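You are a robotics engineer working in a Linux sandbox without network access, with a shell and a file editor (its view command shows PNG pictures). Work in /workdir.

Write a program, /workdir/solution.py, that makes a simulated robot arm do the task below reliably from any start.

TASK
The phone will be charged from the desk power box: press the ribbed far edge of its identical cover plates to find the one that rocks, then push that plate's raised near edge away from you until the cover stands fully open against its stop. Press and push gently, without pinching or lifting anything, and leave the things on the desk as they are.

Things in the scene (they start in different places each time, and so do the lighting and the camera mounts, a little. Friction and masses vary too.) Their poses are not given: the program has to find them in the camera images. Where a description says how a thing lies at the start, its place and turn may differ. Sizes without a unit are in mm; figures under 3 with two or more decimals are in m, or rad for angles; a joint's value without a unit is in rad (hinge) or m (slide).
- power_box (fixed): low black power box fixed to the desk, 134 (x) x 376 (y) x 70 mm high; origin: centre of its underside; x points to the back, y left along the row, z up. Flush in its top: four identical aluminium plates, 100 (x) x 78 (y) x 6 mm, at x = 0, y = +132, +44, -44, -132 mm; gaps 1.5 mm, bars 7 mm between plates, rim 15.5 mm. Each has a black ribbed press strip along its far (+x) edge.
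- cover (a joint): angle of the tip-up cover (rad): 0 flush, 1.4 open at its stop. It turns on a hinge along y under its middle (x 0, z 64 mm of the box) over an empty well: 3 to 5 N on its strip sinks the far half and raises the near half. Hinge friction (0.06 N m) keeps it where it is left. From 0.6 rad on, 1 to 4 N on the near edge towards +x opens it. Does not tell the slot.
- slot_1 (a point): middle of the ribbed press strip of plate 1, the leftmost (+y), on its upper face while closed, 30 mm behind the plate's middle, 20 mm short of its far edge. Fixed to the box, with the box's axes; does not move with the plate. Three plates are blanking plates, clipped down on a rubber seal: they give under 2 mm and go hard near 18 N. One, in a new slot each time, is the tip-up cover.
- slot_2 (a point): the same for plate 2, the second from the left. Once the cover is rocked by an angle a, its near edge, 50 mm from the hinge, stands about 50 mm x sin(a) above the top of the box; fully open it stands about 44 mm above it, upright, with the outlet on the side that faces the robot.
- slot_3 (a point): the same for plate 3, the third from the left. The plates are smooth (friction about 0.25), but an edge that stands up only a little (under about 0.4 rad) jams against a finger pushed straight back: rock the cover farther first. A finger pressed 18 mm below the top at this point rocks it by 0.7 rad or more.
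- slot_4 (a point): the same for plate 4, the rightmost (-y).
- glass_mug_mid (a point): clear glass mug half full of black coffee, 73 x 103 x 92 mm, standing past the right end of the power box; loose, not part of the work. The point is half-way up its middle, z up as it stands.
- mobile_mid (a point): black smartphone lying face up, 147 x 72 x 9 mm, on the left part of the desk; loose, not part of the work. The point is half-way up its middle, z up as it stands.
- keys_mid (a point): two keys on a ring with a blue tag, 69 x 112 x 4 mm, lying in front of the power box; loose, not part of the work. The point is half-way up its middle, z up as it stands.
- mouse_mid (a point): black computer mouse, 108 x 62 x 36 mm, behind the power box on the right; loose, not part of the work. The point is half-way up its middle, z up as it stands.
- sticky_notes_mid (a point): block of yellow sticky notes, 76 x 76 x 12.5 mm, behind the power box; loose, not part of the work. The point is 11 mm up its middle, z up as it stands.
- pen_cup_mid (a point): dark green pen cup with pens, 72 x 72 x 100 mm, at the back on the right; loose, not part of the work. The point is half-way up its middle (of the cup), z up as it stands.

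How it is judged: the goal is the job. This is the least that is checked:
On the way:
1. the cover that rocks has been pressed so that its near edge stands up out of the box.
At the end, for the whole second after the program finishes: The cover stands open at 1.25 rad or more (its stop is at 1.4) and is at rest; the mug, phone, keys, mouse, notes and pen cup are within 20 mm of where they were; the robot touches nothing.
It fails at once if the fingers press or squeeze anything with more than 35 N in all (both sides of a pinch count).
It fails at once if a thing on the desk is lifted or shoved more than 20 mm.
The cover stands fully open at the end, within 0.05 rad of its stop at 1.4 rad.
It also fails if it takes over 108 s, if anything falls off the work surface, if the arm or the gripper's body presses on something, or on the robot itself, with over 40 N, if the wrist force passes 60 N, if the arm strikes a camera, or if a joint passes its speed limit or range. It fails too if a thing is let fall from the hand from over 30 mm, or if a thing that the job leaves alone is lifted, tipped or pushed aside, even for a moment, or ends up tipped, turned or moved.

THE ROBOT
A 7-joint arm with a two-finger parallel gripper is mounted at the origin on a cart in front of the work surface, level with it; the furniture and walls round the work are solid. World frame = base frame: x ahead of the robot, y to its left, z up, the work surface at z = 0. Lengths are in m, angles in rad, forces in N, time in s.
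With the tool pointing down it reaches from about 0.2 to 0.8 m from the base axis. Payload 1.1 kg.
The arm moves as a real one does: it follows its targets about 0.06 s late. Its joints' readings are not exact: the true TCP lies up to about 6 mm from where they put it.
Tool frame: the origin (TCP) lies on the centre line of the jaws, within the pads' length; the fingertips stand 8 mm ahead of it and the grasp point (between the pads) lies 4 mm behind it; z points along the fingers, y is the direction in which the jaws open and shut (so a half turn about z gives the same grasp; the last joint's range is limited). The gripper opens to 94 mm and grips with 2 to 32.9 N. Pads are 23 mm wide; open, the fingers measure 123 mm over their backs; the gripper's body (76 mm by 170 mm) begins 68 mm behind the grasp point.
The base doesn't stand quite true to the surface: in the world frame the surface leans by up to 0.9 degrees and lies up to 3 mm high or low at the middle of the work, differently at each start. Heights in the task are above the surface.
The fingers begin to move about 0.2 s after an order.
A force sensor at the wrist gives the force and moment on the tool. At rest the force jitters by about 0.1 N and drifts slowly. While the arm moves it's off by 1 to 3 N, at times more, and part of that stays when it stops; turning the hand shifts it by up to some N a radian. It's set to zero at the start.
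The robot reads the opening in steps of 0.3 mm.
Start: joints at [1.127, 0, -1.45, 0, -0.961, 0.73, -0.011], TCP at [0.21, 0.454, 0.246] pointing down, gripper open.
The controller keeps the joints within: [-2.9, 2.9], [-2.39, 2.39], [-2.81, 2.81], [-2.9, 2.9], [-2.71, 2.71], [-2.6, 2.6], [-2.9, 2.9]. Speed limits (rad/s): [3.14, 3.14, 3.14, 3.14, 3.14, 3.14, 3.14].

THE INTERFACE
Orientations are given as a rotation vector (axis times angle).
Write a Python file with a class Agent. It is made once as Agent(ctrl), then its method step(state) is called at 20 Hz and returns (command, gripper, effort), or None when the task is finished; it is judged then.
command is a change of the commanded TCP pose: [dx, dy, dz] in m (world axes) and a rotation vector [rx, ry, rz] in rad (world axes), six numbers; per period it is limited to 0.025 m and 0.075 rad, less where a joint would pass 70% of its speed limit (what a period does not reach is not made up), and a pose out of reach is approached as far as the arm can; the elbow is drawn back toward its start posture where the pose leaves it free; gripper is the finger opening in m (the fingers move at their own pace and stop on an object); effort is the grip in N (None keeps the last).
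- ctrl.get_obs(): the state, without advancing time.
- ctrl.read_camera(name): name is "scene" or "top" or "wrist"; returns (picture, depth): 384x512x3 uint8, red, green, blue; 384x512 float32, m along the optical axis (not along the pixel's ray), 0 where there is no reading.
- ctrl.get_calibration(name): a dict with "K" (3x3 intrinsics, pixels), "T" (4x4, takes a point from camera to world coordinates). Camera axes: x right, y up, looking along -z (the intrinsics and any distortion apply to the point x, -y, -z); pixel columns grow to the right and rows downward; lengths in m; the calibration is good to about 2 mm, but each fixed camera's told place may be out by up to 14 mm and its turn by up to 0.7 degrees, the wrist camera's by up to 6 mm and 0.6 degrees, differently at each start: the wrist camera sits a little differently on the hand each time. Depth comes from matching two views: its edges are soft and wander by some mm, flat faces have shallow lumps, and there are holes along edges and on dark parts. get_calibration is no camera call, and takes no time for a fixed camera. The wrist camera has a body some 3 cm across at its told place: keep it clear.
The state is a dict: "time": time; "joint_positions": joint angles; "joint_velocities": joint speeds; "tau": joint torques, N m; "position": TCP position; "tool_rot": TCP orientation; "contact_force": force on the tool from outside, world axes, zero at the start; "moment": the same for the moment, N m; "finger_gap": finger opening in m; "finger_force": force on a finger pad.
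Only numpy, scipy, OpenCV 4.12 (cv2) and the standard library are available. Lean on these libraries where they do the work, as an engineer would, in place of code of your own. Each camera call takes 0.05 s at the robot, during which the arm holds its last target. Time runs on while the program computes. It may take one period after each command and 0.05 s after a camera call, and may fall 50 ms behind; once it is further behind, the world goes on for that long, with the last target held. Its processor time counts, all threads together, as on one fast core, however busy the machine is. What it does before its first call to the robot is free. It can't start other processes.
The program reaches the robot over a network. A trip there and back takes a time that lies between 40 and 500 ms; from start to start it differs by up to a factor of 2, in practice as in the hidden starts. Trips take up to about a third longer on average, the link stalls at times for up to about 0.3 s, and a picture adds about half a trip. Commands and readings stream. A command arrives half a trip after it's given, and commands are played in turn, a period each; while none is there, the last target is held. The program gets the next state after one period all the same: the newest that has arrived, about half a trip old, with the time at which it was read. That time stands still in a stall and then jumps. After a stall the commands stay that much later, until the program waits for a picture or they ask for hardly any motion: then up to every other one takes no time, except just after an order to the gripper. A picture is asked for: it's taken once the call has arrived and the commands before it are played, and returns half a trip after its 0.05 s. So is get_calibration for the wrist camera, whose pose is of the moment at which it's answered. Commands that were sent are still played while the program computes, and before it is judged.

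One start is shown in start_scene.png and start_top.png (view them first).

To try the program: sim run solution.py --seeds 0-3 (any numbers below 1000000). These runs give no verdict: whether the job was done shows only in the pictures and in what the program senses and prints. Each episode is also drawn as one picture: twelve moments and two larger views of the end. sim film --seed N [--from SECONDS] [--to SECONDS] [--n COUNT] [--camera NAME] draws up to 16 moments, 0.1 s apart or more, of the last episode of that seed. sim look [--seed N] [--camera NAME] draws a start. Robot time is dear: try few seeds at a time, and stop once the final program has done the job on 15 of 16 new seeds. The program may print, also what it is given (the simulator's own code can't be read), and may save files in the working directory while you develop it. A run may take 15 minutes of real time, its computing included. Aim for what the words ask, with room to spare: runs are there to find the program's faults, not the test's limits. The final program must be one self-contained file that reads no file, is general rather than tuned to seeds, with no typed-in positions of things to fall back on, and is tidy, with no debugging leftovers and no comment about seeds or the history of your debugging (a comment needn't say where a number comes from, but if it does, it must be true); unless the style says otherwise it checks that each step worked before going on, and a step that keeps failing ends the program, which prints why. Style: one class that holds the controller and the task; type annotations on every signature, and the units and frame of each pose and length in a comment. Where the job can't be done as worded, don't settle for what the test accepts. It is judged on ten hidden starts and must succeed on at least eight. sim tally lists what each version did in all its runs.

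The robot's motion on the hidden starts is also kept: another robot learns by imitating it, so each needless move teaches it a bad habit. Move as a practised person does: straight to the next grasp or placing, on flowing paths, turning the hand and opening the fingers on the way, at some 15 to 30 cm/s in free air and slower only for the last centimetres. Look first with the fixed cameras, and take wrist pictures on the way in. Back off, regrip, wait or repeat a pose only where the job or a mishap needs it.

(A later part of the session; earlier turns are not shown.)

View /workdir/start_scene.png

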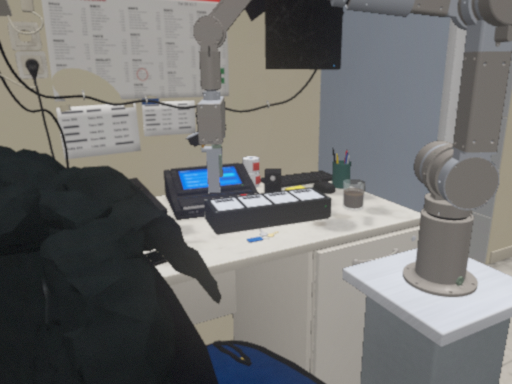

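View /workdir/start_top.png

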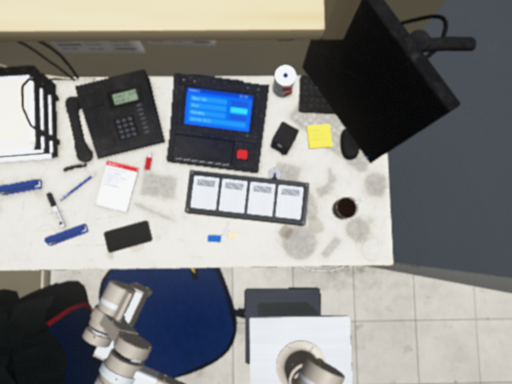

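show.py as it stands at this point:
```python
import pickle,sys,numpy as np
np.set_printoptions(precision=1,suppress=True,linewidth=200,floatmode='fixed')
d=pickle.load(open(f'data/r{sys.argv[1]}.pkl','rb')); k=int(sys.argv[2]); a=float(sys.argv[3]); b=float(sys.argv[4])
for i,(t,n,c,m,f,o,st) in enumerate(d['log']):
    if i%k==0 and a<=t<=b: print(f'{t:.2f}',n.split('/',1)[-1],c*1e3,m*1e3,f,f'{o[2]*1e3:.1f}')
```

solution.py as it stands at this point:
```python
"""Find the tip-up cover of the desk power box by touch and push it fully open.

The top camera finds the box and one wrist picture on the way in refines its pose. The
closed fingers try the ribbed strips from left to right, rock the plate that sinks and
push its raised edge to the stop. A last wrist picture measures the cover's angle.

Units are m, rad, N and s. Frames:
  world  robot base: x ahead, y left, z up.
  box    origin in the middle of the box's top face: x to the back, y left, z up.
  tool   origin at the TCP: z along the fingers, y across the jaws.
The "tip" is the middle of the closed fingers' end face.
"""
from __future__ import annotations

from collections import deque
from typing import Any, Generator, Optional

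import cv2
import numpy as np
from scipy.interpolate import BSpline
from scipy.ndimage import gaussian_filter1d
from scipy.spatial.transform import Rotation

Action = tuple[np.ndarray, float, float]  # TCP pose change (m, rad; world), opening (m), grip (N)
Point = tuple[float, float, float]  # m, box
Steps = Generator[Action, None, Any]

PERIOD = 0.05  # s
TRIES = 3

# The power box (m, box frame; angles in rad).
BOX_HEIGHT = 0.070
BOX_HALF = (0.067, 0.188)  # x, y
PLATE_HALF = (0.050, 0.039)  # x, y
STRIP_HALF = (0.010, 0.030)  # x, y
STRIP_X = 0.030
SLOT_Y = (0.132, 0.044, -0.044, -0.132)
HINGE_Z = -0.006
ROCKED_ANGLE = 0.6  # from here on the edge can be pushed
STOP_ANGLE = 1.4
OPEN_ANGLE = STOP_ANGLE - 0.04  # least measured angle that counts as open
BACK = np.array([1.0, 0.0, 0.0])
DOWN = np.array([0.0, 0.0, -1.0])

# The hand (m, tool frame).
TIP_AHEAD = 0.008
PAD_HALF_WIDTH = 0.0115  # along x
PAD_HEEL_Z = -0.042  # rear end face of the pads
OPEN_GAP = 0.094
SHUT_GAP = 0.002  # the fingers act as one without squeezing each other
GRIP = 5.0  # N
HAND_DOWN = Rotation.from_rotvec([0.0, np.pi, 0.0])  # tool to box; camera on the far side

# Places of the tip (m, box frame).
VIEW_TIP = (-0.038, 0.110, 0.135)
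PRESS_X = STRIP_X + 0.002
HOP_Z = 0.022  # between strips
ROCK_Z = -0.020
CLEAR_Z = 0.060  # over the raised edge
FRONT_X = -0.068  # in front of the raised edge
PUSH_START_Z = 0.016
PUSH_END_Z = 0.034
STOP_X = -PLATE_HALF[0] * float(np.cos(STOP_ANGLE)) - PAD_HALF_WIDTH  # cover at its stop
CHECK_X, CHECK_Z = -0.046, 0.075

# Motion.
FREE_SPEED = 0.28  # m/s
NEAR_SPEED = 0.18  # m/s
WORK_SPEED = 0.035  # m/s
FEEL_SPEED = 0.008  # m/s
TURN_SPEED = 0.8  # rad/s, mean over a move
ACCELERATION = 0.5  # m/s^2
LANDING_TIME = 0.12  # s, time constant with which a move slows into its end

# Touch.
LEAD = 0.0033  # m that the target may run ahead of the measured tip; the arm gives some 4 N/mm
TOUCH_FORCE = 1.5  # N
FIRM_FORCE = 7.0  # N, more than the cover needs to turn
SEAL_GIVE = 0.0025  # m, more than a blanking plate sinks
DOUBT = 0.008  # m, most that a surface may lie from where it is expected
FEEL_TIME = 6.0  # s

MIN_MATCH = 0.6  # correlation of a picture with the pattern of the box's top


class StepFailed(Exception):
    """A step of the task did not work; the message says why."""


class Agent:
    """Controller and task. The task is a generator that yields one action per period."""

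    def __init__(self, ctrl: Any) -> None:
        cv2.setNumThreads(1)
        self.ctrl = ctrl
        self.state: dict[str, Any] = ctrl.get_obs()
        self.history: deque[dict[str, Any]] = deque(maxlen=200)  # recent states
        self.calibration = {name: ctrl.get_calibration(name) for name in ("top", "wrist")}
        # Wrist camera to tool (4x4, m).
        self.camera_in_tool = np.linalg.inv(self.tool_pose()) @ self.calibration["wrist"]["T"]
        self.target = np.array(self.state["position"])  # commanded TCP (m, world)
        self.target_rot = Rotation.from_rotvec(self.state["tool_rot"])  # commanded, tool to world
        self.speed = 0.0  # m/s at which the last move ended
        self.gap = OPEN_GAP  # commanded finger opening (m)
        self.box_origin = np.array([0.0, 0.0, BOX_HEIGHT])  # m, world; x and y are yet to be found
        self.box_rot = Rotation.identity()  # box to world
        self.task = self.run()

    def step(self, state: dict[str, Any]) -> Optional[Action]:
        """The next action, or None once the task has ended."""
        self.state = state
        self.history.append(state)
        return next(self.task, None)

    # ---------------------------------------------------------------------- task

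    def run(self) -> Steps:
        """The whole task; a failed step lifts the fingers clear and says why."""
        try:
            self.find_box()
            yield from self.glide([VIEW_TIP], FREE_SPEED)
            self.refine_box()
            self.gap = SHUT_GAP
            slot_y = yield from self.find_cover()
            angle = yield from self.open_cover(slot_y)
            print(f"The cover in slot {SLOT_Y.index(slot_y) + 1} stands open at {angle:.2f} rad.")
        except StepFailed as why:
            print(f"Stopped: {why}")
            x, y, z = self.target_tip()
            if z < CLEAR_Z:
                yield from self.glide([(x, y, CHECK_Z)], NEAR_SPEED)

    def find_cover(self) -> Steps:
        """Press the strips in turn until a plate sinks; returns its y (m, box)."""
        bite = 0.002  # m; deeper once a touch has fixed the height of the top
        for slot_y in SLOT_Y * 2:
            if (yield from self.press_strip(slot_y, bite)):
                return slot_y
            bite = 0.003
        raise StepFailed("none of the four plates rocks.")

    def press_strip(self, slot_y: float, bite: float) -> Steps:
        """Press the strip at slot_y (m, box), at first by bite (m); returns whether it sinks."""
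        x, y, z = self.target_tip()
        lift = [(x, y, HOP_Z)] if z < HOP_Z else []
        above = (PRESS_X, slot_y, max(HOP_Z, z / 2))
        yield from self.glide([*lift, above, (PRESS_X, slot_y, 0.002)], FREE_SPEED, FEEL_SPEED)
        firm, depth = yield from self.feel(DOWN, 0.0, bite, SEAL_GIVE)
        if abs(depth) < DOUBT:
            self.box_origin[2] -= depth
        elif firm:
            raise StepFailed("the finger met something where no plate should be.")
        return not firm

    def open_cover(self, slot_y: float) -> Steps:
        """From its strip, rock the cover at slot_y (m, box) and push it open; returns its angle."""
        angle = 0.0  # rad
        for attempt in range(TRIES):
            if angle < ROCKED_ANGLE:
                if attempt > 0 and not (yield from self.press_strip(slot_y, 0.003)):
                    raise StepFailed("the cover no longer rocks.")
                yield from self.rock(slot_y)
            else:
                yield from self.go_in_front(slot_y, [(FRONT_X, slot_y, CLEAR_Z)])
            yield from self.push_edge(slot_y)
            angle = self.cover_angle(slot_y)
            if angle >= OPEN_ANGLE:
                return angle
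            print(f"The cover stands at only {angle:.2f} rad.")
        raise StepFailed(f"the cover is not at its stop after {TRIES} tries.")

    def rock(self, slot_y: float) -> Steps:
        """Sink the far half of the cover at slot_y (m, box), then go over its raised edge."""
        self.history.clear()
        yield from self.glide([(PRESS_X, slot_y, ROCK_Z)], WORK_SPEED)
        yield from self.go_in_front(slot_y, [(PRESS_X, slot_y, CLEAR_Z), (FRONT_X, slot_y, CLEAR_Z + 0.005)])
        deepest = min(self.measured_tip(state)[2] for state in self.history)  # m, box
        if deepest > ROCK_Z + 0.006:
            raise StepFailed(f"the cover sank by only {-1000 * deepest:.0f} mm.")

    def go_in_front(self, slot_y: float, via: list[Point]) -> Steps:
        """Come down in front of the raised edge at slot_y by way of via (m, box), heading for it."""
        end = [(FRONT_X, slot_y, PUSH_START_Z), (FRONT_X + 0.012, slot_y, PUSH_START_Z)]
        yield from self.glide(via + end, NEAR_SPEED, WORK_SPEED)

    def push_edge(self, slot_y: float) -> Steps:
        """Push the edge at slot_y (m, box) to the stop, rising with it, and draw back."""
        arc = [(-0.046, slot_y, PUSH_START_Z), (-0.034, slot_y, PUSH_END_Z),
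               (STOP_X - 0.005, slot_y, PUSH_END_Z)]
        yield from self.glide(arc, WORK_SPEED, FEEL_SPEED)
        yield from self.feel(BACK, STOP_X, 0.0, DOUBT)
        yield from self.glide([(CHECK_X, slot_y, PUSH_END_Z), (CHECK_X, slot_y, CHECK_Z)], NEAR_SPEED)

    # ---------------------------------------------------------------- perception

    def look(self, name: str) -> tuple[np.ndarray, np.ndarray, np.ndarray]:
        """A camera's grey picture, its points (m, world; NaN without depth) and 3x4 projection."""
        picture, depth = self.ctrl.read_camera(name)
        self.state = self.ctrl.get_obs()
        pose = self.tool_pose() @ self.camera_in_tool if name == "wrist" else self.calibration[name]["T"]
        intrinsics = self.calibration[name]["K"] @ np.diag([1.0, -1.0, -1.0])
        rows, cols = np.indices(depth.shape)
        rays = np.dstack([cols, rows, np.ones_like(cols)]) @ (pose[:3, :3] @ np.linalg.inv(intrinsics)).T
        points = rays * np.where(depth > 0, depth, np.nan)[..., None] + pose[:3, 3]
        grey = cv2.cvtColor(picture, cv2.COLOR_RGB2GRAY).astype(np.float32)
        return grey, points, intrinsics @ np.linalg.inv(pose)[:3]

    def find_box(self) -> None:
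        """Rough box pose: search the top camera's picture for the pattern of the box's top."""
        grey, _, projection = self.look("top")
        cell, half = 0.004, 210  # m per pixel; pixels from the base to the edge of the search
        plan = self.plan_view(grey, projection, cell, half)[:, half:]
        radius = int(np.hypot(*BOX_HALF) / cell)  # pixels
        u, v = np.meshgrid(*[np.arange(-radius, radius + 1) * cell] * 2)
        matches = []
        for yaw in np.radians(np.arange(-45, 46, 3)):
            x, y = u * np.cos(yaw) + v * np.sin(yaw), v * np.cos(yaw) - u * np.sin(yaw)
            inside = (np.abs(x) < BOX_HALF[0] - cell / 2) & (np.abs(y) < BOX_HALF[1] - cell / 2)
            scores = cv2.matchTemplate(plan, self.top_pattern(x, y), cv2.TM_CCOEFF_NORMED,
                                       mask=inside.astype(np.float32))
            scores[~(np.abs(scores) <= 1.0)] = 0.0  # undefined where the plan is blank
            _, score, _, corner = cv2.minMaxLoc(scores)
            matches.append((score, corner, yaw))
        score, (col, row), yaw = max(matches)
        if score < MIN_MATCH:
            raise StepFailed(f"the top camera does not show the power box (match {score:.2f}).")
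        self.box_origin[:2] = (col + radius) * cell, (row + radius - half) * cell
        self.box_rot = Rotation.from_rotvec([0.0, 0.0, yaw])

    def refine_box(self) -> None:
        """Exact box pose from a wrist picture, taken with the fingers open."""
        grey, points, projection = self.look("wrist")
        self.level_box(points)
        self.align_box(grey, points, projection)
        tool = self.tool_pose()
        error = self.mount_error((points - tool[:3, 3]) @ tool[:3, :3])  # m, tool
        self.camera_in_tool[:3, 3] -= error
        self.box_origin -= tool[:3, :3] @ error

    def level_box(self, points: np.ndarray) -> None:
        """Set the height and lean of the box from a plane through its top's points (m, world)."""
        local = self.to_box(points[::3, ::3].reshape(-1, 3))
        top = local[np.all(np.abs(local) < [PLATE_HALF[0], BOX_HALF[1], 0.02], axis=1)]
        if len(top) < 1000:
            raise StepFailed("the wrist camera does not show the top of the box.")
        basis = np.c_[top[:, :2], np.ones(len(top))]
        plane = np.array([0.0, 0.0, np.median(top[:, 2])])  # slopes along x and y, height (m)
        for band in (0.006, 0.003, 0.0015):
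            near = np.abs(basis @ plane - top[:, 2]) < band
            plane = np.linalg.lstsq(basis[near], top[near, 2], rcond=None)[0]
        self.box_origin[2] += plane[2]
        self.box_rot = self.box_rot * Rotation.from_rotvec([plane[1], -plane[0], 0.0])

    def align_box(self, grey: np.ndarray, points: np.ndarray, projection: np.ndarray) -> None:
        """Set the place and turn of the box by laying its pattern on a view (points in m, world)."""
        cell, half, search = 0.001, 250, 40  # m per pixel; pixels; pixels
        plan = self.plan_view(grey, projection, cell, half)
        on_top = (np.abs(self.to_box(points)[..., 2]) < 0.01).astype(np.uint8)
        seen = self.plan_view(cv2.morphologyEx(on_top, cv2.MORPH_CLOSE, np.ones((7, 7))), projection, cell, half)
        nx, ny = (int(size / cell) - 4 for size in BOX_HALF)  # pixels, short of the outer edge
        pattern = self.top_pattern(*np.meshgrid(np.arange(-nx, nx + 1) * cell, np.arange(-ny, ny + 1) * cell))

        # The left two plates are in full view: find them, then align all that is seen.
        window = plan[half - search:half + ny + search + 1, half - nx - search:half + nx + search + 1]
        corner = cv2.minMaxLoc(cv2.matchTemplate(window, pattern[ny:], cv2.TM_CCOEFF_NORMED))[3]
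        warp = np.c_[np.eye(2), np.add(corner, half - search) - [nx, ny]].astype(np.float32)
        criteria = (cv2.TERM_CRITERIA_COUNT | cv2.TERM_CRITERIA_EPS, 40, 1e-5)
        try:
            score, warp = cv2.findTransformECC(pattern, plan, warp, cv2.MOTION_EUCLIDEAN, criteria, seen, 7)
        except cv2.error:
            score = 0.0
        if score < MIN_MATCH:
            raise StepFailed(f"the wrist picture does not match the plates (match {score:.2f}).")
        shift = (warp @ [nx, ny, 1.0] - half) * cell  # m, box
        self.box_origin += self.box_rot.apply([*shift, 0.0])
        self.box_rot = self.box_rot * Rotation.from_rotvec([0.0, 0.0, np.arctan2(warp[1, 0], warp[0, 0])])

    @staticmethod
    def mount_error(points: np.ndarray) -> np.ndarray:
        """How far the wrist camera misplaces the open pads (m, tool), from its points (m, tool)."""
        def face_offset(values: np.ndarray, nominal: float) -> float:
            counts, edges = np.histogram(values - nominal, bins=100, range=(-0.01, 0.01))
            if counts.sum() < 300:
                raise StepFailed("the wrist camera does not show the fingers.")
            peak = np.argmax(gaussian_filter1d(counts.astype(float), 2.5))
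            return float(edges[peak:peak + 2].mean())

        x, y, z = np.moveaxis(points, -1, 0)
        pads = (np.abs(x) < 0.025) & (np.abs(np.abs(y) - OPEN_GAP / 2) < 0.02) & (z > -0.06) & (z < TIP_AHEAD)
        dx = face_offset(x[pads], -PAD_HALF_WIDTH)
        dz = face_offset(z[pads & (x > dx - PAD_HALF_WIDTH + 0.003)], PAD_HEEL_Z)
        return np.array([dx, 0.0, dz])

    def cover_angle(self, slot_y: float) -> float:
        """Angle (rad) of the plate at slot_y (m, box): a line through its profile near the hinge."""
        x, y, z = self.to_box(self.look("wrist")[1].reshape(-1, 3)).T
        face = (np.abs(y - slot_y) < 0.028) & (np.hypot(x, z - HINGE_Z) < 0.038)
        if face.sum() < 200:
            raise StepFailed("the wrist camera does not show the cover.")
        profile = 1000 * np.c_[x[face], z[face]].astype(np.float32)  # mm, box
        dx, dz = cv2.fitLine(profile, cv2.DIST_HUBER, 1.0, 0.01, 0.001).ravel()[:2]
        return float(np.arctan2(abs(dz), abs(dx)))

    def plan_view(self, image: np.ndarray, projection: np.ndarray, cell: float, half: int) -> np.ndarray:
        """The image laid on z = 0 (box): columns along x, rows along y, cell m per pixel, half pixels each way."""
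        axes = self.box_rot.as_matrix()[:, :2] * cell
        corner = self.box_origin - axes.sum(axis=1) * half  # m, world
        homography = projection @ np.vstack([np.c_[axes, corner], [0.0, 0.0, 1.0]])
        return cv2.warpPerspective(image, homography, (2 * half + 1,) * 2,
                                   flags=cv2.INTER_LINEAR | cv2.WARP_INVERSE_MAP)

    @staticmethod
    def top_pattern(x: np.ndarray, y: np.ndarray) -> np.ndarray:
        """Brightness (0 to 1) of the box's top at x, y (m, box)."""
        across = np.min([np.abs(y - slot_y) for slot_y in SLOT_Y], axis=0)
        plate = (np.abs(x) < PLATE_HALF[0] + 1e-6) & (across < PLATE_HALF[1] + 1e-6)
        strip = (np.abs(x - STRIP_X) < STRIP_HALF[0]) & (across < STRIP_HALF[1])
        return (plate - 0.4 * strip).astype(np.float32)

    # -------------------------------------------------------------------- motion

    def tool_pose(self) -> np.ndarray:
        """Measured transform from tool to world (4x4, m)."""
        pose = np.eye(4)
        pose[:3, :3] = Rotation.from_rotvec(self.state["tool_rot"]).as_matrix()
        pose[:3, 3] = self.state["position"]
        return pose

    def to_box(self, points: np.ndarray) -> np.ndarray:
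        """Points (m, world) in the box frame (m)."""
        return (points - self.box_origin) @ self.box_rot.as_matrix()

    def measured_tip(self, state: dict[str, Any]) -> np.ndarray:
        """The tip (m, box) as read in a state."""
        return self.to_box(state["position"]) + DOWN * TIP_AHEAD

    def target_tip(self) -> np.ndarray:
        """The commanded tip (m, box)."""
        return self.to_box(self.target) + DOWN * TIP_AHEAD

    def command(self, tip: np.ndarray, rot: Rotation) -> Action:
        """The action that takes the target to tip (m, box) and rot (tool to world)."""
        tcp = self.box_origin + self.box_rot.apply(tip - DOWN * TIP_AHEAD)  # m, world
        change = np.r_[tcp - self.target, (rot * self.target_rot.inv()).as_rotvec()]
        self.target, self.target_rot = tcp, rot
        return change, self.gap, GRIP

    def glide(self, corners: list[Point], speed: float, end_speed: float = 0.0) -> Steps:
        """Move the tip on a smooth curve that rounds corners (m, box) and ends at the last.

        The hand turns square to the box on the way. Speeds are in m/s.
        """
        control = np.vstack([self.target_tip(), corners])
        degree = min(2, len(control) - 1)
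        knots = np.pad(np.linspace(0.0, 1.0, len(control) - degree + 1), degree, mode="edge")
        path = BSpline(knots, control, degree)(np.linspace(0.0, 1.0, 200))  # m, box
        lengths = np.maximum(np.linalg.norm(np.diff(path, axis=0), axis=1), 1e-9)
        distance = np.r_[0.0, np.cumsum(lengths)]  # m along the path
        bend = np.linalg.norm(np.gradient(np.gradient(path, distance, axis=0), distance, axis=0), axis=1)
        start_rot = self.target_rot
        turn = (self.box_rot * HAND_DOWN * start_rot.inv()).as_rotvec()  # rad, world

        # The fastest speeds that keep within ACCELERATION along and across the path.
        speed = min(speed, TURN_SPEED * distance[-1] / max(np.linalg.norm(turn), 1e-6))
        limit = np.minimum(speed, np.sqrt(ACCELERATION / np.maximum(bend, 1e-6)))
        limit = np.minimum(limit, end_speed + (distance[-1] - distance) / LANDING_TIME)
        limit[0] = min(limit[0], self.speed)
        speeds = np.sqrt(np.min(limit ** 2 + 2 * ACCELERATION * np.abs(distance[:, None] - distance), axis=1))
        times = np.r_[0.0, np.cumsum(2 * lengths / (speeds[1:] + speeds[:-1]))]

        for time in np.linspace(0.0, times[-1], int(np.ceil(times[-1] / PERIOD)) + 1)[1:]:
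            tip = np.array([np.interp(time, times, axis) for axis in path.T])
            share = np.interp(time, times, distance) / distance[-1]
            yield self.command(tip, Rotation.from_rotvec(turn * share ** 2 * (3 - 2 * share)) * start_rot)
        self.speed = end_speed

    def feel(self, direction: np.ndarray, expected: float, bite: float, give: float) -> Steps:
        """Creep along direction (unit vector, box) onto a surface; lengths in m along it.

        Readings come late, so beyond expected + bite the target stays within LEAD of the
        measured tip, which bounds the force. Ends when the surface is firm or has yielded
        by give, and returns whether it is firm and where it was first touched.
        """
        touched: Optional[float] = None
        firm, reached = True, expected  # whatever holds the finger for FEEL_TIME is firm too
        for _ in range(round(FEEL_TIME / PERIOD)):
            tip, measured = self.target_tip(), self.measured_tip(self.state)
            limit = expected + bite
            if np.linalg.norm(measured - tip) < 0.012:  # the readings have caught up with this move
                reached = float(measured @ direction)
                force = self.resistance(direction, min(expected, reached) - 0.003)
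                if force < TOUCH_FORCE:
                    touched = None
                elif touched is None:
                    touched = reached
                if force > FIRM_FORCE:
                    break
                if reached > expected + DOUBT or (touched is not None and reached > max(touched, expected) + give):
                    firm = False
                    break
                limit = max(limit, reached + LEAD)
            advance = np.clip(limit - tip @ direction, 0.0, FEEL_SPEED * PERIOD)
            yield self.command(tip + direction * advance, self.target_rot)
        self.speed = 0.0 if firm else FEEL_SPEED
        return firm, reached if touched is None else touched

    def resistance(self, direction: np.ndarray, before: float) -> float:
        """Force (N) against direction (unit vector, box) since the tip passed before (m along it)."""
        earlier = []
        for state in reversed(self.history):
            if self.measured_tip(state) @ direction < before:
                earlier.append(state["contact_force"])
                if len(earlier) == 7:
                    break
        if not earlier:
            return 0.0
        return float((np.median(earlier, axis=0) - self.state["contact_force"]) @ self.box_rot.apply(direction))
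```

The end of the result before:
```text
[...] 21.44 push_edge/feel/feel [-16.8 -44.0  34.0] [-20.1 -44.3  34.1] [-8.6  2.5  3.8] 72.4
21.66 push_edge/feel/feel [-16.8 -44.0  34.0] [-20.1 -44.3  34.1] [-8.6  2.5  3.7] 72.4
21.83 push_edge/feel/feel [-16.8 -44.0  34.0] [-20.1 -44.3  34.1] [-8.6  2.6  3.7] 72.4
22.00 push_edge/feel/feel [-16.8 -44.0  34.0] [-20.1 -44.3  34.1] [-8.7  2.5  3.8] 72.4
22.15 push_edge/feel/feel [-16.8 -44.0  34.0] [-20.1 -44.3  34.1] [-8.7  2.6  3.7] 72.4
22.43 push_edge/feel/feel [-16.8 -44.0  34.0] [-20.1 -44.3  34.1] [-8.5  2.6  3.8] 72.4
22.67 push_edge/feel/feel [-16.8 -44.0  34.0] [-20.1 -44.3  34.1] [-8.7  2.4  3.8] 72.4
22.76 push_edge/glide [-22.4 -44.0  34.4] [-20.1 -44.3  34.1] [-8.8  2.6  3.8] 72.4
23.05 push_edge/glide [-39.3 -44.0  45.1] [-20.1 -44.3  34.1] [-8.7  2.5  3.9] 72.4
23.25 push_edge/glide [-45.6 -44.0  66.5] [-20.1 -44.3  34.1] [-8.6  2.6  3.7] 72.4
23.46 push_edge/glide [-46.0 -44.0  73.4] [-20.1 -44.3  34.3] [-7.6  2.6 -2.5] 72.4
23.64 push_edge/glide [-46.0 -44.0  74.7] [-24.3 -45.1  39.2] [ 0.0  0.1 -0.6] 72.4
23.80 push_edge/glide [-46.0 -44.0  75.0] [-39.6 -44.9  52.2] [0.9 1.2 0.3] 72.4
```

```bash
cd /workdir; python3 - <<'E'
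s=open('solution.py').read()
def r(a,b):
    global s
    assert s.count(a)==1,(a,s.count(a)); s=s.replace(a,b)
r('from typing import Any, Generator, Optional','from typing import Any, Callable, Generator, Optional')
r('FEEL_SPEED = 0.008','FEEL_SPEED = 0.010')
r('''LEAD = 0.0033  # m that the target may run ahead of the measured tip; the arm gives some 4 N/mm
TOUCH_FORCE = 1.5  # N
FIRM_FORCE = 7.0  # N, more than the cover needs to turn
SEAL_GIVE = 0.0025  # m, more than a blanking plate sinks
''','''BITE = 0.0028  # m that the target may go past an expected surface before any reading of it
LEAD = 0.0033  # m that it may run ahead of the measured tip; the arm gives 2.5 to 5 N per mm
TOUCH_FORCE = 1.5  # N
BLANK_FORCE = 6.5  # N, more than the cover needs to rock
STOP_FORCE = 4.0  # N on top of the force that was turning the cover
SEAL_GIVE = 0.002  # m, more than a blanking plate sinks
''')
r('FEEL_TIME = 6.0','FEEL_TIME = 5.0')
r('''            self.find_box()
''','''            self.retry(self.find_box)
''')
r('''            self.refine_box()
''','''            self.retry(self.refine_box)
''')
r('''    def find_cover(self)''','''    @staticmethod
    def retry(sight: Callable[[], Any]) -> Any:
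        """The result of a perception step, with a fresh picture each time that it fails."""
        for _ in range(TRIES - 1):
            try:
                return sight()
            except StepFailed as why:
                print(f"Looking again: {why}")
        return sight()

    def find_cover(self)''')
r('''        bite = 0.002  # m; deeper once a touch has fixed the height of the top
        for slot_y in SLOT_Y * 2:
            if (yield from self.press_strip(slot_y, bite)):
                return slot_y
            bite = 0.003
''','''        for slot_y in SLOT_Y * 2:  # a second round if the first finds nothing
            if (yield from self.press_strip(slot_y)):
                return slot_y
''')
r('''slot_y: float, bite: float) -> Steps:
        """Press the strip at slot_y (m, box), at first by bite (m); returns whether it sinks."""''','''slot_y: float) -> Steps:
        """Press the strip at slot_y (m, box) and correct the box's height; returns whether it sinks."""''')
r('self.feel(DOWN, 0.0, bite, SEAL_GIVE)','self.feel(DOWN, 0.0, BLANK_FORCE, SEAL_GIVE)')
r('self.press_strip(slot_y, 0.003)','self.press_strip(slot_y)')
r('angle = self.cover_angle(slot_y)','angle = self.retry(lambda: self.cover_angle(slot_y))')
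r('''        yield from self.feel(BACK, STOP_X, 0.0, DOUBT)
        yield from self.glide([(CHECK_X, slot_y, PUSH_END_Z), (CHECK_X, slot_y, CHECK_Z)], NEAR_SPEED)
''','''        yield from self.feel(BACK, STOP_X, STOP_FORCE, DOUBT)
        away = [(STOP_X - 0.004, slot_y, PUSH_END_Z), (CHECK_X, slot_y, PUSH_END_Z), (CHECK_X, slot_y, CHECK_Z)]
        yield from self.glide(away, NEAR_SPEED)
''')
r('''        limit = np.minimum(limit, end_speed + (distance[-1] - distance) / LANDING_TIME)
        limit[0] = min(limit[0], self.speed)
''','''        limit = np.minimum(limit, max(end_speed, FEEL_SPEED) + (distance[-1] - distance) / LANDING_TIME)
        limit[0], limit[-1] = min(limit[0], self.speed), end_speed
''')
r('expected: float, bite: float, give: float)','expected: float, firm_force: float, give: float)')
r('''        Readings come late, so beyond expected + bite the target stays within LEAD of the
        measured tip, which bounds the force. Ends when the surface is firm or has yielded
        by give, and returns whether it is firm and where it was first touched.
''','''        Readings come late, so beyond expected + BITE the target stays within LEAD of the
        measured tip, which bounds the force. Ends when the surface bears firm_force (N) or
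        has yielded by give, and returns whether it is firm and where it was first touched.
''')
r('limit = expected + bite','limit = expected + BITE')
r('force > FIRM_FORCE','force > firm_force')
open('solution.py','w').write(s)
E
cat solution.py dbg_tail.py > dev.py; sim run dev.py --seeds 5,14,22,24
```

```text
seed 5: ran (22.47 s, 0.29 s of it while the program computed)
  peaks (forces smoothed over 0.04 s; joint_speed as a share of its limit): {'wrist_N': 9.24, 'joint_speed': 0.24}
  printed:
    box [0.514 0.17  0.069] yaw [ 1.  -0.4  0.3] moved [ 2.   1.6 -1.5] mount [ 3.1  0.  -1.3]
    feel z True 0.4 t 5.4 2.3
    feel z True -0.5 t 8.8 1.0
    feel z True -0.4 t 10.9 1.0
    feel z False -0.5 t 12.9 1.5
    feel x True 1.1 t 17.8 1.4
    The cover in slot 4 stands open at 1.39 rad.
    key 356198
seed 14: ran (19.65 s, 0.32 s of it while the program computed)
  peaks (forces smoothed over 0.04 s; joint_speed as a share of its limit): {'wrist_N': 9.93, 'joint_speed': 0.25}
  printed:
    box [0.496 0.202 0.069] yaw [ 0.2 -0.8  6.9] moved [ 4.1 -9.9 -0.6] mount [-3.1  0.   3.1]
    feel z True 1.6 t 5.2 1.6
    feel z True -0.7 t 7.9 1.0
    feel z False -0.5 t 9.9 1.7
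    feel x True 0.1 t 14.9 1.3
    The cover in slot 3 stands open at 1.39 rad.
    key 346239
seed 22: ran (15.29 s, 0.32 s of it while the program computed)
  peaks (forces smoothed over 0.04 s; joint_speed as a share of its limit): {'wrist_N': 12.98, 'joint_speed': 0.21}
  printed:
    box [0.486 0.129 0.069] yaw [-0.  -0.3  5.6] moved [ 6.   8.8 -1.2] mount [-3.1  0.  -0.5]
    feel z False 0.7 t 5.5 2.0
    feel x True -1.6 t 10.7 1.2
    The cover in slot 1 stands open at 1.39 rad.
    key 386516
seed 24: ran (17.14 s, 0.31 s of it while the program computed)
  peaks (forces smoothed over 0.04 s; joint_speed as a share of its limit): {'wrist_N': 10.37, 'joint_speed': 0.24}
  printed:
    box [0.448 0.227 0.068] yaw [ 1.2 -1.1 22.7] moved [ 8.3 -4.6 -1.8] mount [ 3.5  0.  -0.9]
    feel z True -1.1 t 5.2 1.0
    feel z False -0.6 t 7.3 1.7
    feel x True -0.8 t 12.3 1.2
    The cover in slot 2 stands open at 1.39 rad.
    key 363742
seed 5 drawn, picture: /workdir/pics/film_15_5.png
seed 14 drawn, picture: /workdir/pics/film_15_14.png
seed 22 drawn, picture: /workdir/pics/film_15_22.png
seed 24 drawn, picture: /workdir/pics/film_15_24.png
4 run
```

View /workdir/pics/film_15_5.png

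```bash
cd /workdir; python3 show.py 356198 2 5.3 21
```

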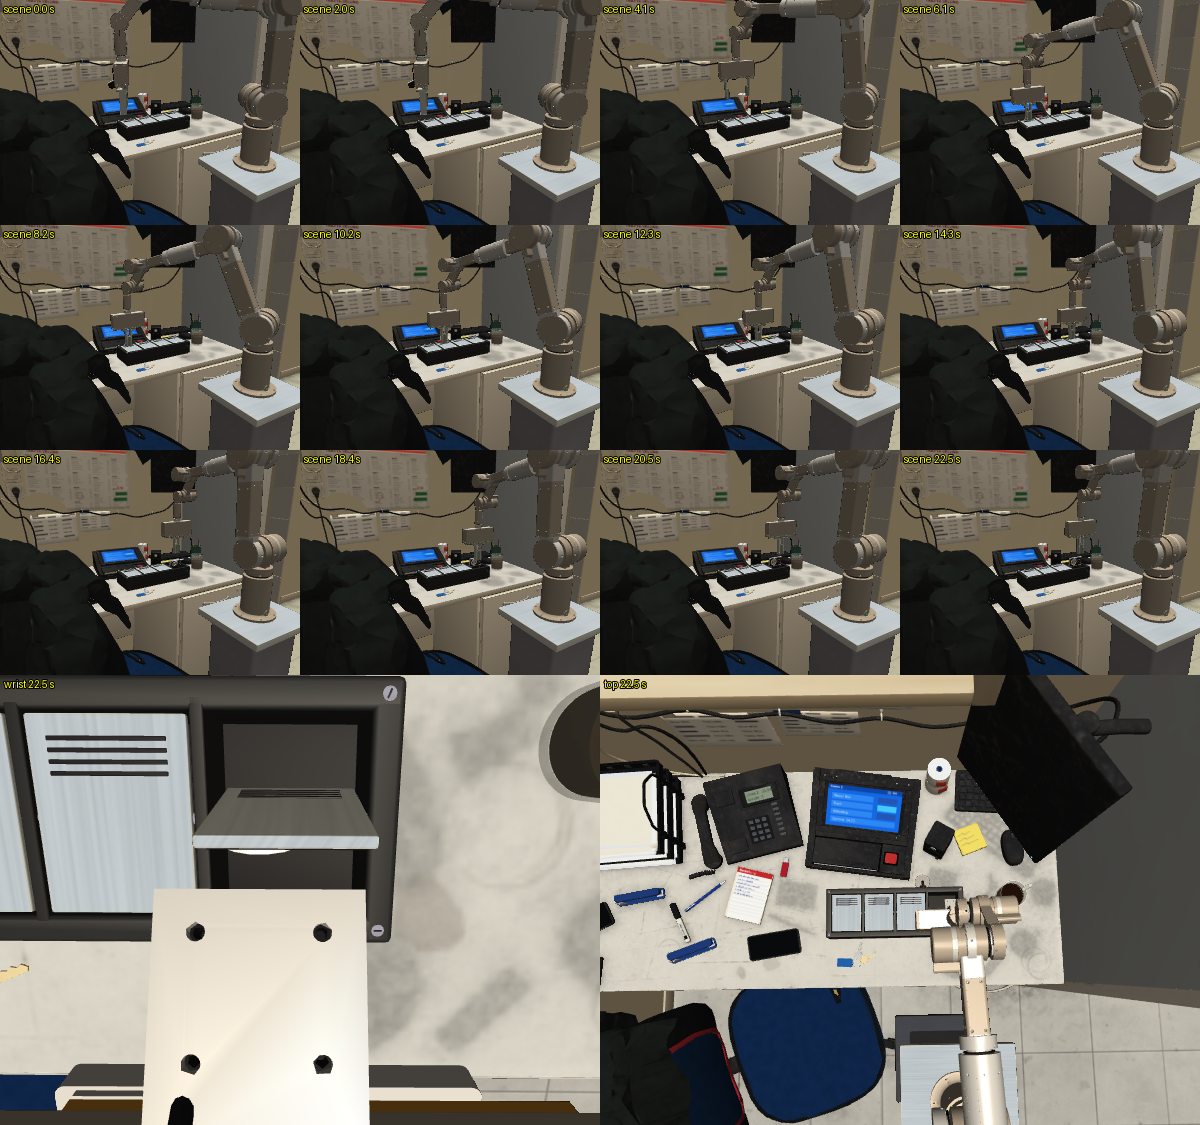

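```text
5.34 press_strip/glide [ 32.0 132.0   2.0] [ 17.3 125.2  65.7] [ 1.0  2.2 -1.4] 68.5
5.43 press_strip/feel/feel [ 32.0 132.0   1.0] [ 25.2 127.2  46.1] [ 0.2 -0.2 -1.5] 68.5
5.52 press_strip/feel/feel [ 32.0 132.0   0.0] [ 30.8 129.6  33.2] [-0.2  0.5 -0.4] 68.5
5.66 press_strip/feel/feel [ 32.0 132.0  -1.0] [ 34.9 132.6  17.8] [-0.4 -0.0 -0.7] 68.5
5.69 press_strip/feel/feel [ 32.0 132.0  -2.0] [ 34.6 132.6  14.6] [ 0.5 -0.1 -0.0] 68.5
5.79 press_strip/feel/feel [ 32.0 132.0  -2.8] [ 33.5 132.4   7.8] [ 0.2 -0.0  0.2] 68.5
5.94 press_strip/feel/feel [ 32.0 132.0  -2.8] [ 33.1 132.4   4.1] [-0.1  0.5 -0.1] 68.5
6.04 press_strip/feel/feel [ 32.0 132.0  -2.8] [ 32.9 132.5   3.1] [0.7 0.2 0.1] 68.5
6.11 press_strip/feel/feel [ 32.0 132.0  -2.8] [ 32.8 132.5   2.2] [ 0.4  0.4 -0.1] 68.5
6.19 press_strip/feel/feel [ 32.0 132.0  -2.8] [ 32.6 132.4   1.1] [ 0.1 -0.1  0.0] 68.5
6.28 press_strip/feel/feel [ 32.0 132.0  -3.3] [ 32.5 132.3  -0.1] [-0.0  0.3  0.7] 68.5
6.43 press_strip/feel/feel [ 32.0 132.0  -3.8] [ 32.5 132.3  -0.5] [-1.7 -0.6  5.5] 68.5
6.52 press_strip/feel/feel [ 32.0 132.0  -3.9] [ 32.5 132.4  -0.6] [-1.9 -0.7  6.2] 68.5
6.63 press_strip/feel/feel [ 32.0 132.0  -3.9] [ 32.5 132.4  -0.6] [-2.1 -0.8  6.3] 68.5
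6.75 press_strip/feel/feel [ 32.0 132.0  -3.9] [ 32.5 132.4  -0.6] [-2.1 -1.0  6.3] 68.5
6.84 press_strip/feel/feel [ 32.0 132.0  -3.9] [ 32.5 132.4  -0.6] [-2.2 -1.1  6.3] 68.5
6.94 press_strip/feel/feel [ 32.0 132.0  -3.9] [ 32.7 132.5  -0.6] [-2.1 -0.7  5.9] 68.5
7.03 press_strip/feel/feel [ 32.0 132.0  -3.9] [ 32.9 132.6  -0.6] [-2.0 -0.8  6.0] 68.5
7.14 press_strip/feel/feel [ 32.0 132.0  -3.9] [ 32.9 132.6  -0.6] [-2.3 -0.9  6.1] 68.5
7.25 press_strip/feel/feel [ 32.0 132.0  -3.9] [ 33.0 132.6  -0.6] [-2.2 -1.0  6.4] 68.5
7.36 press_strip/feel/feel [ 32.0 132.0  -3.9] [ 33.0 132.6  -0.6] [-2.3 -0.9  6.2] 68.5
7.45 press_strip/feel/feel [ 32.0 132.0  -3.9] [ 33.0 132.6  -0.6] [-2.4 -1.0  6.1] 68.5
7.54 press_strip/feel/feel [ 32.0 132.0  -3.9] [ 33.0 132.6  -0.6] [-2.4 -0.9  6.2] 68.5
7.65 press_strip/glide [ 32.0 132.0  -2.9] [ 33.0 132.6  -0.4] [-2.0 -0.7  8.0] 68.1
7.75 press_strip/glide [ 32.0 131.4   1.9] [ 33.0 132.6  -0.5] [-1.9 -0.7  8.6] 68.1
7.83 press_strip/glide [ 32.0 127.6  10.1] [ 33.0 132.6  -0.5] [-2.5 -0.9  8.6] 68.1
7.92 press_strip/glide [ 32.0 119.0  16.7] [ 33.1 132.6  -0.5] [-2.5 -1.0  8.6] 68.1
8.01 press_strip/glide [ 32.0 104.4  20.9] [ 33.0 132.6  -0.5] [-2.5 -0.8  8.7] 68.1
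8.08 press_strip/glide [32.0 84.5 22.0] [ 33.0 132.6  -0.5] [-2.5 -1.0  8.6] 68.1
8.16 press_strip/glide [32.0 66.0 20.3] [ 33.0 132.6  -0.5] [-2.5 -0.9  8.5] 68.1
8.35 press_strip/glide [32.0 53.0 16.0] [ 33.0 132.6  -0.5] [-0.5  1.5  7.4] 68.1
8.45 press_strip/glide [32.0 46.1  9.8] [ 31.4 129.4   2.3] [0.6 0.5 0.0] 68.1
8.50 press_strip/glide [32.0 44.3  4.9] [ 30.9 126.8   5.0] [-0.2  0.9 -0.4] 68.1
8.62 press_strip/glide [32.0 44.0  2.6] [ 33.1 115.0  17.0] [0.7 1.8 0.6] 68.1
8.76 press_strip/feel/feel [32.0 44.0  1.5] [32.7 90.2 22.9] [1.9 0.3 1.3] 68.1
8.84 press_strip/feel/feel [32.0 44.0  0.5] [32.6 72.8 22.6] [0.8 0.6 0.4] 68.1
8.92 press_strip/feel/feel [32.0 44.0 -0.5] [32.7 60.0 20.4] [0.4 0.1 0.4] 68.1
9.05 press_strip/feel/feel [32.0 44.0 -1.5] [32.1 46.2 12.7] [ 0.2 -0.1  0.4] 68.1
9.14 press_strip/feel/feel [32.0 44.0 -2.5] [30.9 42.9  8.3] [0.2 0.2 0.5] 68.1
9.24 press_strip/feel/feel [32.0 44.0 -2.8] [31.9 43.1  6.9] [0.1 0.2 0.7] 68.1
9.34 press_strip/feel/feel [32.0 44.0 -2.8] [32.9 43.8  6.2] [0.7 0.8 0.7] 68.1
9.46 press_strip/feel/feel [32.0 44.0 -2.8] [32.8 43.9  3.7] [0.1 0.6 0.0] 68.1
9.52 press_strip/feel/feel [32.0 44.0 -2.8] [32.6 43.8  2.4] [ 0.2 -0.2  0.0] 68.1
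9.64 press_strip/feel/feel [32.0 44.0 -2.8] [32.5 43.8  0.5] [-0.4 -0.0  4.5] 68.1
9.74 press_strip/glide [32.0 44.0 -2.9] [32.5 43.7 -0.3] [-1.2 -0.2  7.0] 68.6
9.84 press_strip/glide [32.0 43.4  1.9] [32.5 43.7 -0.5] [-2.3 -0.3  8.4] 68.6
9.95 press_strip/glide [32.0 39.6 10.1] [32.5 43.7 -0.5] [-2.1 -0.3  8.3] 68.6
10.05 press_strip/glide [32.0 30.9 16.7] [32.5 43.7 -0.5] [-2.2 -0.3  8.2] 68.6
10.12 press_strip/glide [32.0 16.4 20.9] [32.5 43.7 -0.5] [-2.2 -0.3  8.3] 68.6
10.22 press_strip/glide [32.0 -3.5 22.0] [32.5 43.8 -0.5] [-2.2 -0.4  8.3] 68.6
10.35 press_strip/glide [ 32.0 -22.0  20.3] [32.5 43.7 -0.5] [-2.3 -0.2  8.2] 68.6
10.46 press_strip/glide [ 32.0 -35.0  16.0] [32.5 43.7 -0.5] [0.2 0.8 6.9] 68.6
10.55 press_strip/glide [ 32.0 -41.9   9.8] [30.7 41.7  1.9] [-0.1  1.0 -0.3] 68.6
10.66 press_strip/glide [ 32.0 -43.7   4.9] [30.2 33.0 10.7] [-0.1  1.2 -0.7] 68.6
10.76 press_strip/glide [ 32.0 -44.0   2.6] [33.8 19.5 20.8] [ 1.5  2.3 -0.0] 68.6
10.86 press_strip/feel/feel [ 32.0 -44.0   1.5] [33.7 -0.9 24.2] [ 0.1  0.6 -0.1] 68.6
10.95 press_strip/feel/feel [ 32.0 -44.0   0.5] [ 33.7 -19.3  23.0] [0.3 0.5 0.6] 68.6
11.06 press_strip/feel/feel [ 32.0 -44.0  -0.5] [ 33.2 -34.8  18.1] [1.4 0.2 0.7] 68.6
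11.15 press_strip/feel/feel [ 32.0 -44.0  -1.5] [ 31.7 -41.9  12.5] [ 0.9  0.0 -0.5] 68.6
11.24 press_strip/feel/feel [ 32.0 -44.0  -2.5] [ 31.3 -44.2   9.1] [ 0.6  0.1 -0.3] 68.6
11.34 press_strip/feel/feel [ 32.0 -44.0  -2.8] [ 32.5 -44.0   7.3] [ 0.5  0.2 -0.1] 68.6
11.45 press_strip/feel/feel [ 32.0 -44.0  -2.8] [ 32.6 -44.0   4.9] [-0.0  0.5  0.3] 68.6
11.55 press_strip/feel/feel [ 32.0 -44.0  -2.8] [ 32.5 -44.0   2.9] [0.3 0.2 0.2] 68.6
11.66 press_strip/feel/feel [ 32.0 -44.0  -2.8] [ 32.4 -44.1   1.1] [0.1 0.5 0.5] 68.6
11.75 press_strip/feel/feel [ 32.0 -44.0  -3.0] [ 32.4 -44.1   0.3] [-1.3  0.1  4.9] 68.6
11.85 press_strip/glide [ 32.0 -44.0  -3.0] [ 32.4 -44.1  -0.4] [-2.1  0.0  7.5] 69.0
11.93 press_strip/glide [ 32.0 -44.6   1.8] [ 32.4 -44.1  -0.6] [-2.8  0.0  8.3] 69.0
12.01 press_strip/glide [ 32.0 -48.4  10.0] [ 32.4 -44.1  -0.6] [-2.7  0.1  8.1] 69.0
12.11 press_strip/glide [ 32.0 -57.0  16.7] [ 32.4 -44.1  -0.5] [-2.6  0.1  8.2] 69.0
12.25 press_strip/glide [ 32.0 -71.6  20.9] [ 32.4 -44.1  -0.6] [-2.7  0.1  8.2] 69.0
12.29 press_strip/glide [ 32.0 -91.5  22.0] [ 32.4 -44.1  -0.6] [-2.8  0.0  8.2] 69.0
12.46 press_strip/glide [  32.0 -110.0   20.3] [ 32.4 -44.1  -0.6] [-2.7  0.1  8.2] 69.0
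12.54 press_strip/glide [  32.0 -123.0   16.0] [ 32.4 -44.1  -0.5] [0.9 0.6 6.0] 69.0
12.65 press_strip/glide [  32.0 -129.9    9.8] [ 30.0 -45.8   1.1] [ 0.4  0.4 -0.6] 69.0
12.75 press_strip/glide [  32.0 -131.7    4.9] [ 28.3 -53.6   8.0] [ 0.6  1.0 -0.5] 69.0
12.83 press_strip/glide [  32.0 -132.0    2.6] [ 30.4 -64.1  15.7] [ 1.1  0.9 -0.1] 69.0
12.94 press_strip/feel/feel [  32.0 -132.0    1.5] [ 33.6 -83.8  22.9] [ 0.3 -0.2 -0.0] 69.0
13.04 press_strip/feel/feel [  32.0 -132.0    0.5] [  35.8 -104.1   25.3] [-0.3 -0.1  0.3] 69.0
13.14 press_strip/feel/feel [  32.0 -132.0   -0.5] [  35.2 -120.0   21.7] [-0.4  0.9 -0.2] 69.0
13.23 press_strip/feel/feel [  32.0 -132.0   -1.5] [  33.1 -128.6   17.0] [-0.5  0.1 -0.7] 69.0
13.36 press_strip/feel/feel [  32.0 -132.0   -2.5] [  32.8 -132.0   10.3] [ 0.4  0.5 -0.2] 69.0
13.46 press_strip/feel/feel [  32.0 -132.0   -2.8] [  32.4 -132.0    6.1] [0.2 0.5 0.1] 69.0
13.56 press_strip/feel/feel [  32.0 -132.0   -2.8] [  32.3 -132.1    3.8] [-0.1  0.2  0.5] 69.0
13.65 press_strip/feel/feel [  32.0 -132.0   -2.8] [  32.4 -132.1    2.4] [0.2 0.1 0.1] 69.0
13.75 press_strip/feel/feel [  32.0 -132.0   -2.8] [  32.4 -132.1    1.1] [ 0.6 -0.2  0.1] 69.0
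13.84 press_strip/feel/feel [  32.0 -132.0   -3.1] [  32.4 -132.1    0.2] [0.0 0.2 2.7] 69.0
13.91 press_strip/feel/feel [  32.0 -132.0   -3.5] [  32.6 -132.1   -0.2] [-0.0  0.3  3.1] 69.0
14.01 press_strip/feel/feel [  32.0 -132.0   -4.5] [  32.7 -132.1   -1.2] [0.3 0.5 3.5] 69.0
14.14 press_strip/feel/feel [  32.0 -132.0   -4.9] [  32.8 -132.2   -1.6] [0.3 0.4 3.2] 69.0
14.22 press_strip/feel/feel [  32.0 -132.0   -4.9] [  32.8 -132.1   -1.6] [0.5 0.4 3.2] 69.0
14.34 press_strip/feel/feel [  32.0 -132.0   -5.0] [  32.8 -132.1   -1.7] [0.9 0.5 3.1] 69.0
14.43 press_strip/feel/feel [  32.0 -132.0   -5.2] [  32.8 -132.1   -1.9] [1.4 0.4 3.2] 69.0
14.54 rock/glide [  32.0 -132.0   -8.6] [  32.9 -132.2   -3.0] [1.3 0.4 3.6] 69.5
14.64 rock/glide [  32.0 -132.0  -12.1] [  33.0 -132.2   -3.9] [1.9 0.7 3.3] 69.5
14.74 rock/glide [  32.0 -132.0  -15.6] [  33.0 -132.2   -4.5] [2.2 0.7 2.9] 69.5
14.81 rock/glide [  32.0 -132.0  -18.7] [  33.0 -132.2   -4.5] [2.1 0.5 3.0] 69.5
14.91 rock/glide [  32.0 -132.0  -20.0] [  33.0 -132.2   -4.5] [2.1 0.7 3.1] 69.5
15.01 rock/go_in_front/glide [  32.0 -132.0  -17.6] [  33.0 -132.2   -4.5] [2.1 0.6 3.1] 69.5
15.15 rock/go_in_front/glide [  31.8 -132.0  -10.3] [  32.9 -132.3   -7.5] [2.7 1.4 3.9] 69.5
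15.25 rock/go_in_front/glide [  30.9 -132.0    1.7] [  32.2 -132.3  -11.8] [1.3 1.9 4.0] 69.5
15.26 rock/go_in_front/glide [  28.2 -132.0   18.1] [  32.1 -132.3  -12.1] [1.2 2.2 3.5] 69.5
15.45 rock/go_in_front/glide [  22.6 -132.0   34.8] [  31.2 -132.6  -18.9] [1.5 0.2 2.4] 69.5
15.56 rock/go_in_front/glide [  13.8 -132.0   48.3] [  31.2 -132.1  -20.0] [ 1.2 -0.4  1.0] 69.5
15.66 rock/go_in_front/glide [   2.7 -132.0   57.1] [  31.2 -131.8  -20.0] [ 1.8 -0.8  1.1] 69.5
15.71 rock/go_in_front/glide [ -11.3 -132.0   61.8] [  31.2 -131.7  -20.0] [ 1.8 -0.8  1.1] 69.5
15.85 rock/go_in_front/glide [ -28.5 -132.0   62.7] [  26.4 -131.7  -13.3] [ 0.6 -0.7 -1.2] 69.5
15.95 rock/go_in_front/glide [ -45.8 -132.0   61.2] [  25.8 -131.4    3.0] [-0.4  0.4 -1.1] 69.5
16.04 rock/go_in_front/glide [ -58.6 -132.0   56.7] [  25.0 -131.1   22.2] [0.4 0.6 0.1] 69.5
16.14 rock/go_in_front/glide [ -65.5 -132.0   50.0] [  20.1 -130.9   41.0] [-0.1 -0.2  0.3] 69.5
16.26 rock/go_in_front/glide [ -68.0 -132.0   41.1] [  13.2 -130.9   59.3] [1.2 0.1 0.9] 69.5
16.36 rock/go_in_front/glide [ -67.0 -132.0   28.6] [  -0.1 -131.3   66.4] [0.0 0.2 1.1] 69.5
16.46 rock/go_in_front/glide [ -63.5 -132.0   19.6] [ -16.2 -131.4   68.6] [2.1 0.5 0.1] 69.5
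16.55 rock/go_in_front/glide [ -58.1 -132.0   16.2] [ -32.7 -131.3   68.3] [ 0.0 -0.2 -1.2] 69.5
16.58 push_edge/glide [ -54.3 -132.0   16.1] [ -38.5 -131.2   67.8] [ 0.4  1.3 -1.9] 69.5
16.76 push_edge/glide [ -50.9 -132.0   16.7] [ -59.6 -131.1   60.0] [-1.3 -0.2  1.5] 69.5
16.84 push_edge/glide [ -47.7 -132.0   17.9] [ -64.4 -131.2   52.6] [-0.3  0.2  0.5] 69.5
16.95 push_edge/glide [ -44.7 -132.0   19.8] [ -67.1 -131.2   41.5] [-0.2 -0.1  0.9] 69.5
17.05 push_edge/glide [ -42.2 -132.0   22.1] [ -64.7 -131.3   28.7] [0.3 0.3 0.3] 69.5
17.14 push_edge/glide [ -40.1 -132.0   24.8] [ -62.6 -131.4   19.1] [ 0.9 -0.9  0.7] 69.5
17.23 push_edge/glide [ -38.0 -132.0   27.6] [ -61.0 -131.4   13.0] [ 0.7  0.2 -0.6] 69.5
17.35 push_edge/glide [ -35.6 -132.0   30.1] [ -54.6 -131.1   14.3] [0.2 0.1 0.7] 69.5
17.45 push_edge/glide [ -32.8 -132.0   32.0] [ -50.0 -130.8   16.9] [0.0 0.2 0.0] 69.5
17.55 push_edge/glide [ -29.6 -132.0   33.4] [ -46.4 -130.6   19.1] [-0.0 -0.3  0.6] 69.5
17.66 push_edge/glide [ -26.5 -132.0   33.9] [ -43.3 -130.4   21.6] [-0.3 -0.1 -0.4] 69.5
17.74 push_edge/glide [ -25.0 -132.0   34.0] [ -41.9 -130.3   23.5] [-0.6  0.0 -1.4] 69.5
17.86 push_edge/feel/feel [ -24.0 -132.0   34.0] [ -39.2 -130.1   26.8] [-1.3 -0.7 -1.5] 69.5
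17.94 push_edge/feel/feel [ -23.0 -132.0   34.0] [ -37.1 -129.9   29.3] [-0.8 -0.3 -1.0] 69.5
18.01 push_edge/feel/feel [ -22.0 -132.0   34.0] [ -35.4 -129.8   31.0] [-0.7  0.1 -0.4] 69.5
18.16 push_edge/feel/feel [ -21.0 -132.0   34.0] [ -31.6 -129.7   33.6] [-1.6  0.6  0.3] 69.5
18.23 push_edge/feel/feel [ -20.0 -132.0   34.0] [ -29.3 -130.1   34.4] [-2.1  0.7  0.8] 69.5
18.34 push_edge/feel/feel [ -19.0 -132.0   34.0] [ -25.5 -130.7   35.0] [-1.4  1.0  1.0] 69.5
18.44 push_edge/feel/feel [ -18.0 -132.0   34.0] [ -24.3 -131.1   34.8] [-1.0  0.7  0.5] 69.5
18.53 push_edge/feel/feel [ -17.2 -132.0   34.0] [ -23.6 -131.3   34.8] [-0.9  0.4  0.3] 69.5
18.57 push_edge/feel/feel [ -17.2 -132.0   34.0] [ -23.2 -131.4   34.8] [-0.9  0.6  0.6] 69.5
18.66 push_edge/feel/feel [ -17.2 -132.0   34.0] [ -22.2 -131.4   34.9] [-1.4  0.2  0.5] 69.5
18.81 push_edge/feel/feel [ -17.2 -132.0   34.0] [ -20.7 -131.5   34.9] [-1.0  0.2  0.7] 69.5
18.95 push_edge/feel/feel [ -16.2 -132.0   34.0] [ -19.3 -131.5   34.8] [-1.0  0.4  0.8] 69.5
19.05 push_edge/feel/feel [ -15.6 -132.0   34.0] [ -18.9 -131.5   34.7] [-2.9  0.2  1.5] 69.5
19.16 push_edge/glide [ -16.2 -132.0   34.0] [ -18.8 -131.5   34.5] [-5.1  0.3  2.7] 69.5
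19.22 push_edge/glide [ -21.0 -132.0   34.0] [ -18.8 -131.5   34.4] [-5.6  0.4  3.0] 69.5
19.32 push_edge/glide [ -30.0 -132.0   34.0] [ -18.8 -131.5   34.4] [-5.6  0.3  2.8] 69.5
19.41 push_edge/glide [ -36.6 -132.0   34.2] [ -18.8 -131.5   34.3] [-5.6  0.3  2.9] 69.5
19.55 push_edge/glide [ -41.1 -132.0   38.4] [ -18.7 -131.5   34.3] [-7.4  0.2  4.0] 69.5
19.66 push_edge/glide [ -44.2 -132.0   48.7] [ -18.7 -131.5   34.0] [-7.7  0.4  4.2] 69.5
19.75 push_edge/glide [ -45.6 -132.0   61.2] [ -18.7 -131.5   34.1] [-7.6  0.3  4.1] 69.5
19.86 push_edge/glide [ -45.9 -132.0   69.3] [ -19.1 -131.5   34.3] [0.6 0.7 0.2] 69.5
19.96 push_edge/glide [ -46.0 -132.0   73.1] [ -26.7 -132.3   35.2] [-0.8 -0.4 -0.4] 69.5
20.06 push_edge/glide [ -46.0 -132.0   74.6] [ -34.5 -132.6   36.1] [-0.6  0.1 -0.6] 69.5
20.16  [ -46.0 -132.0   75.0] [ -39.0 -132.8   39.6] [-0.1  0.1 -0.6] 69.5
```

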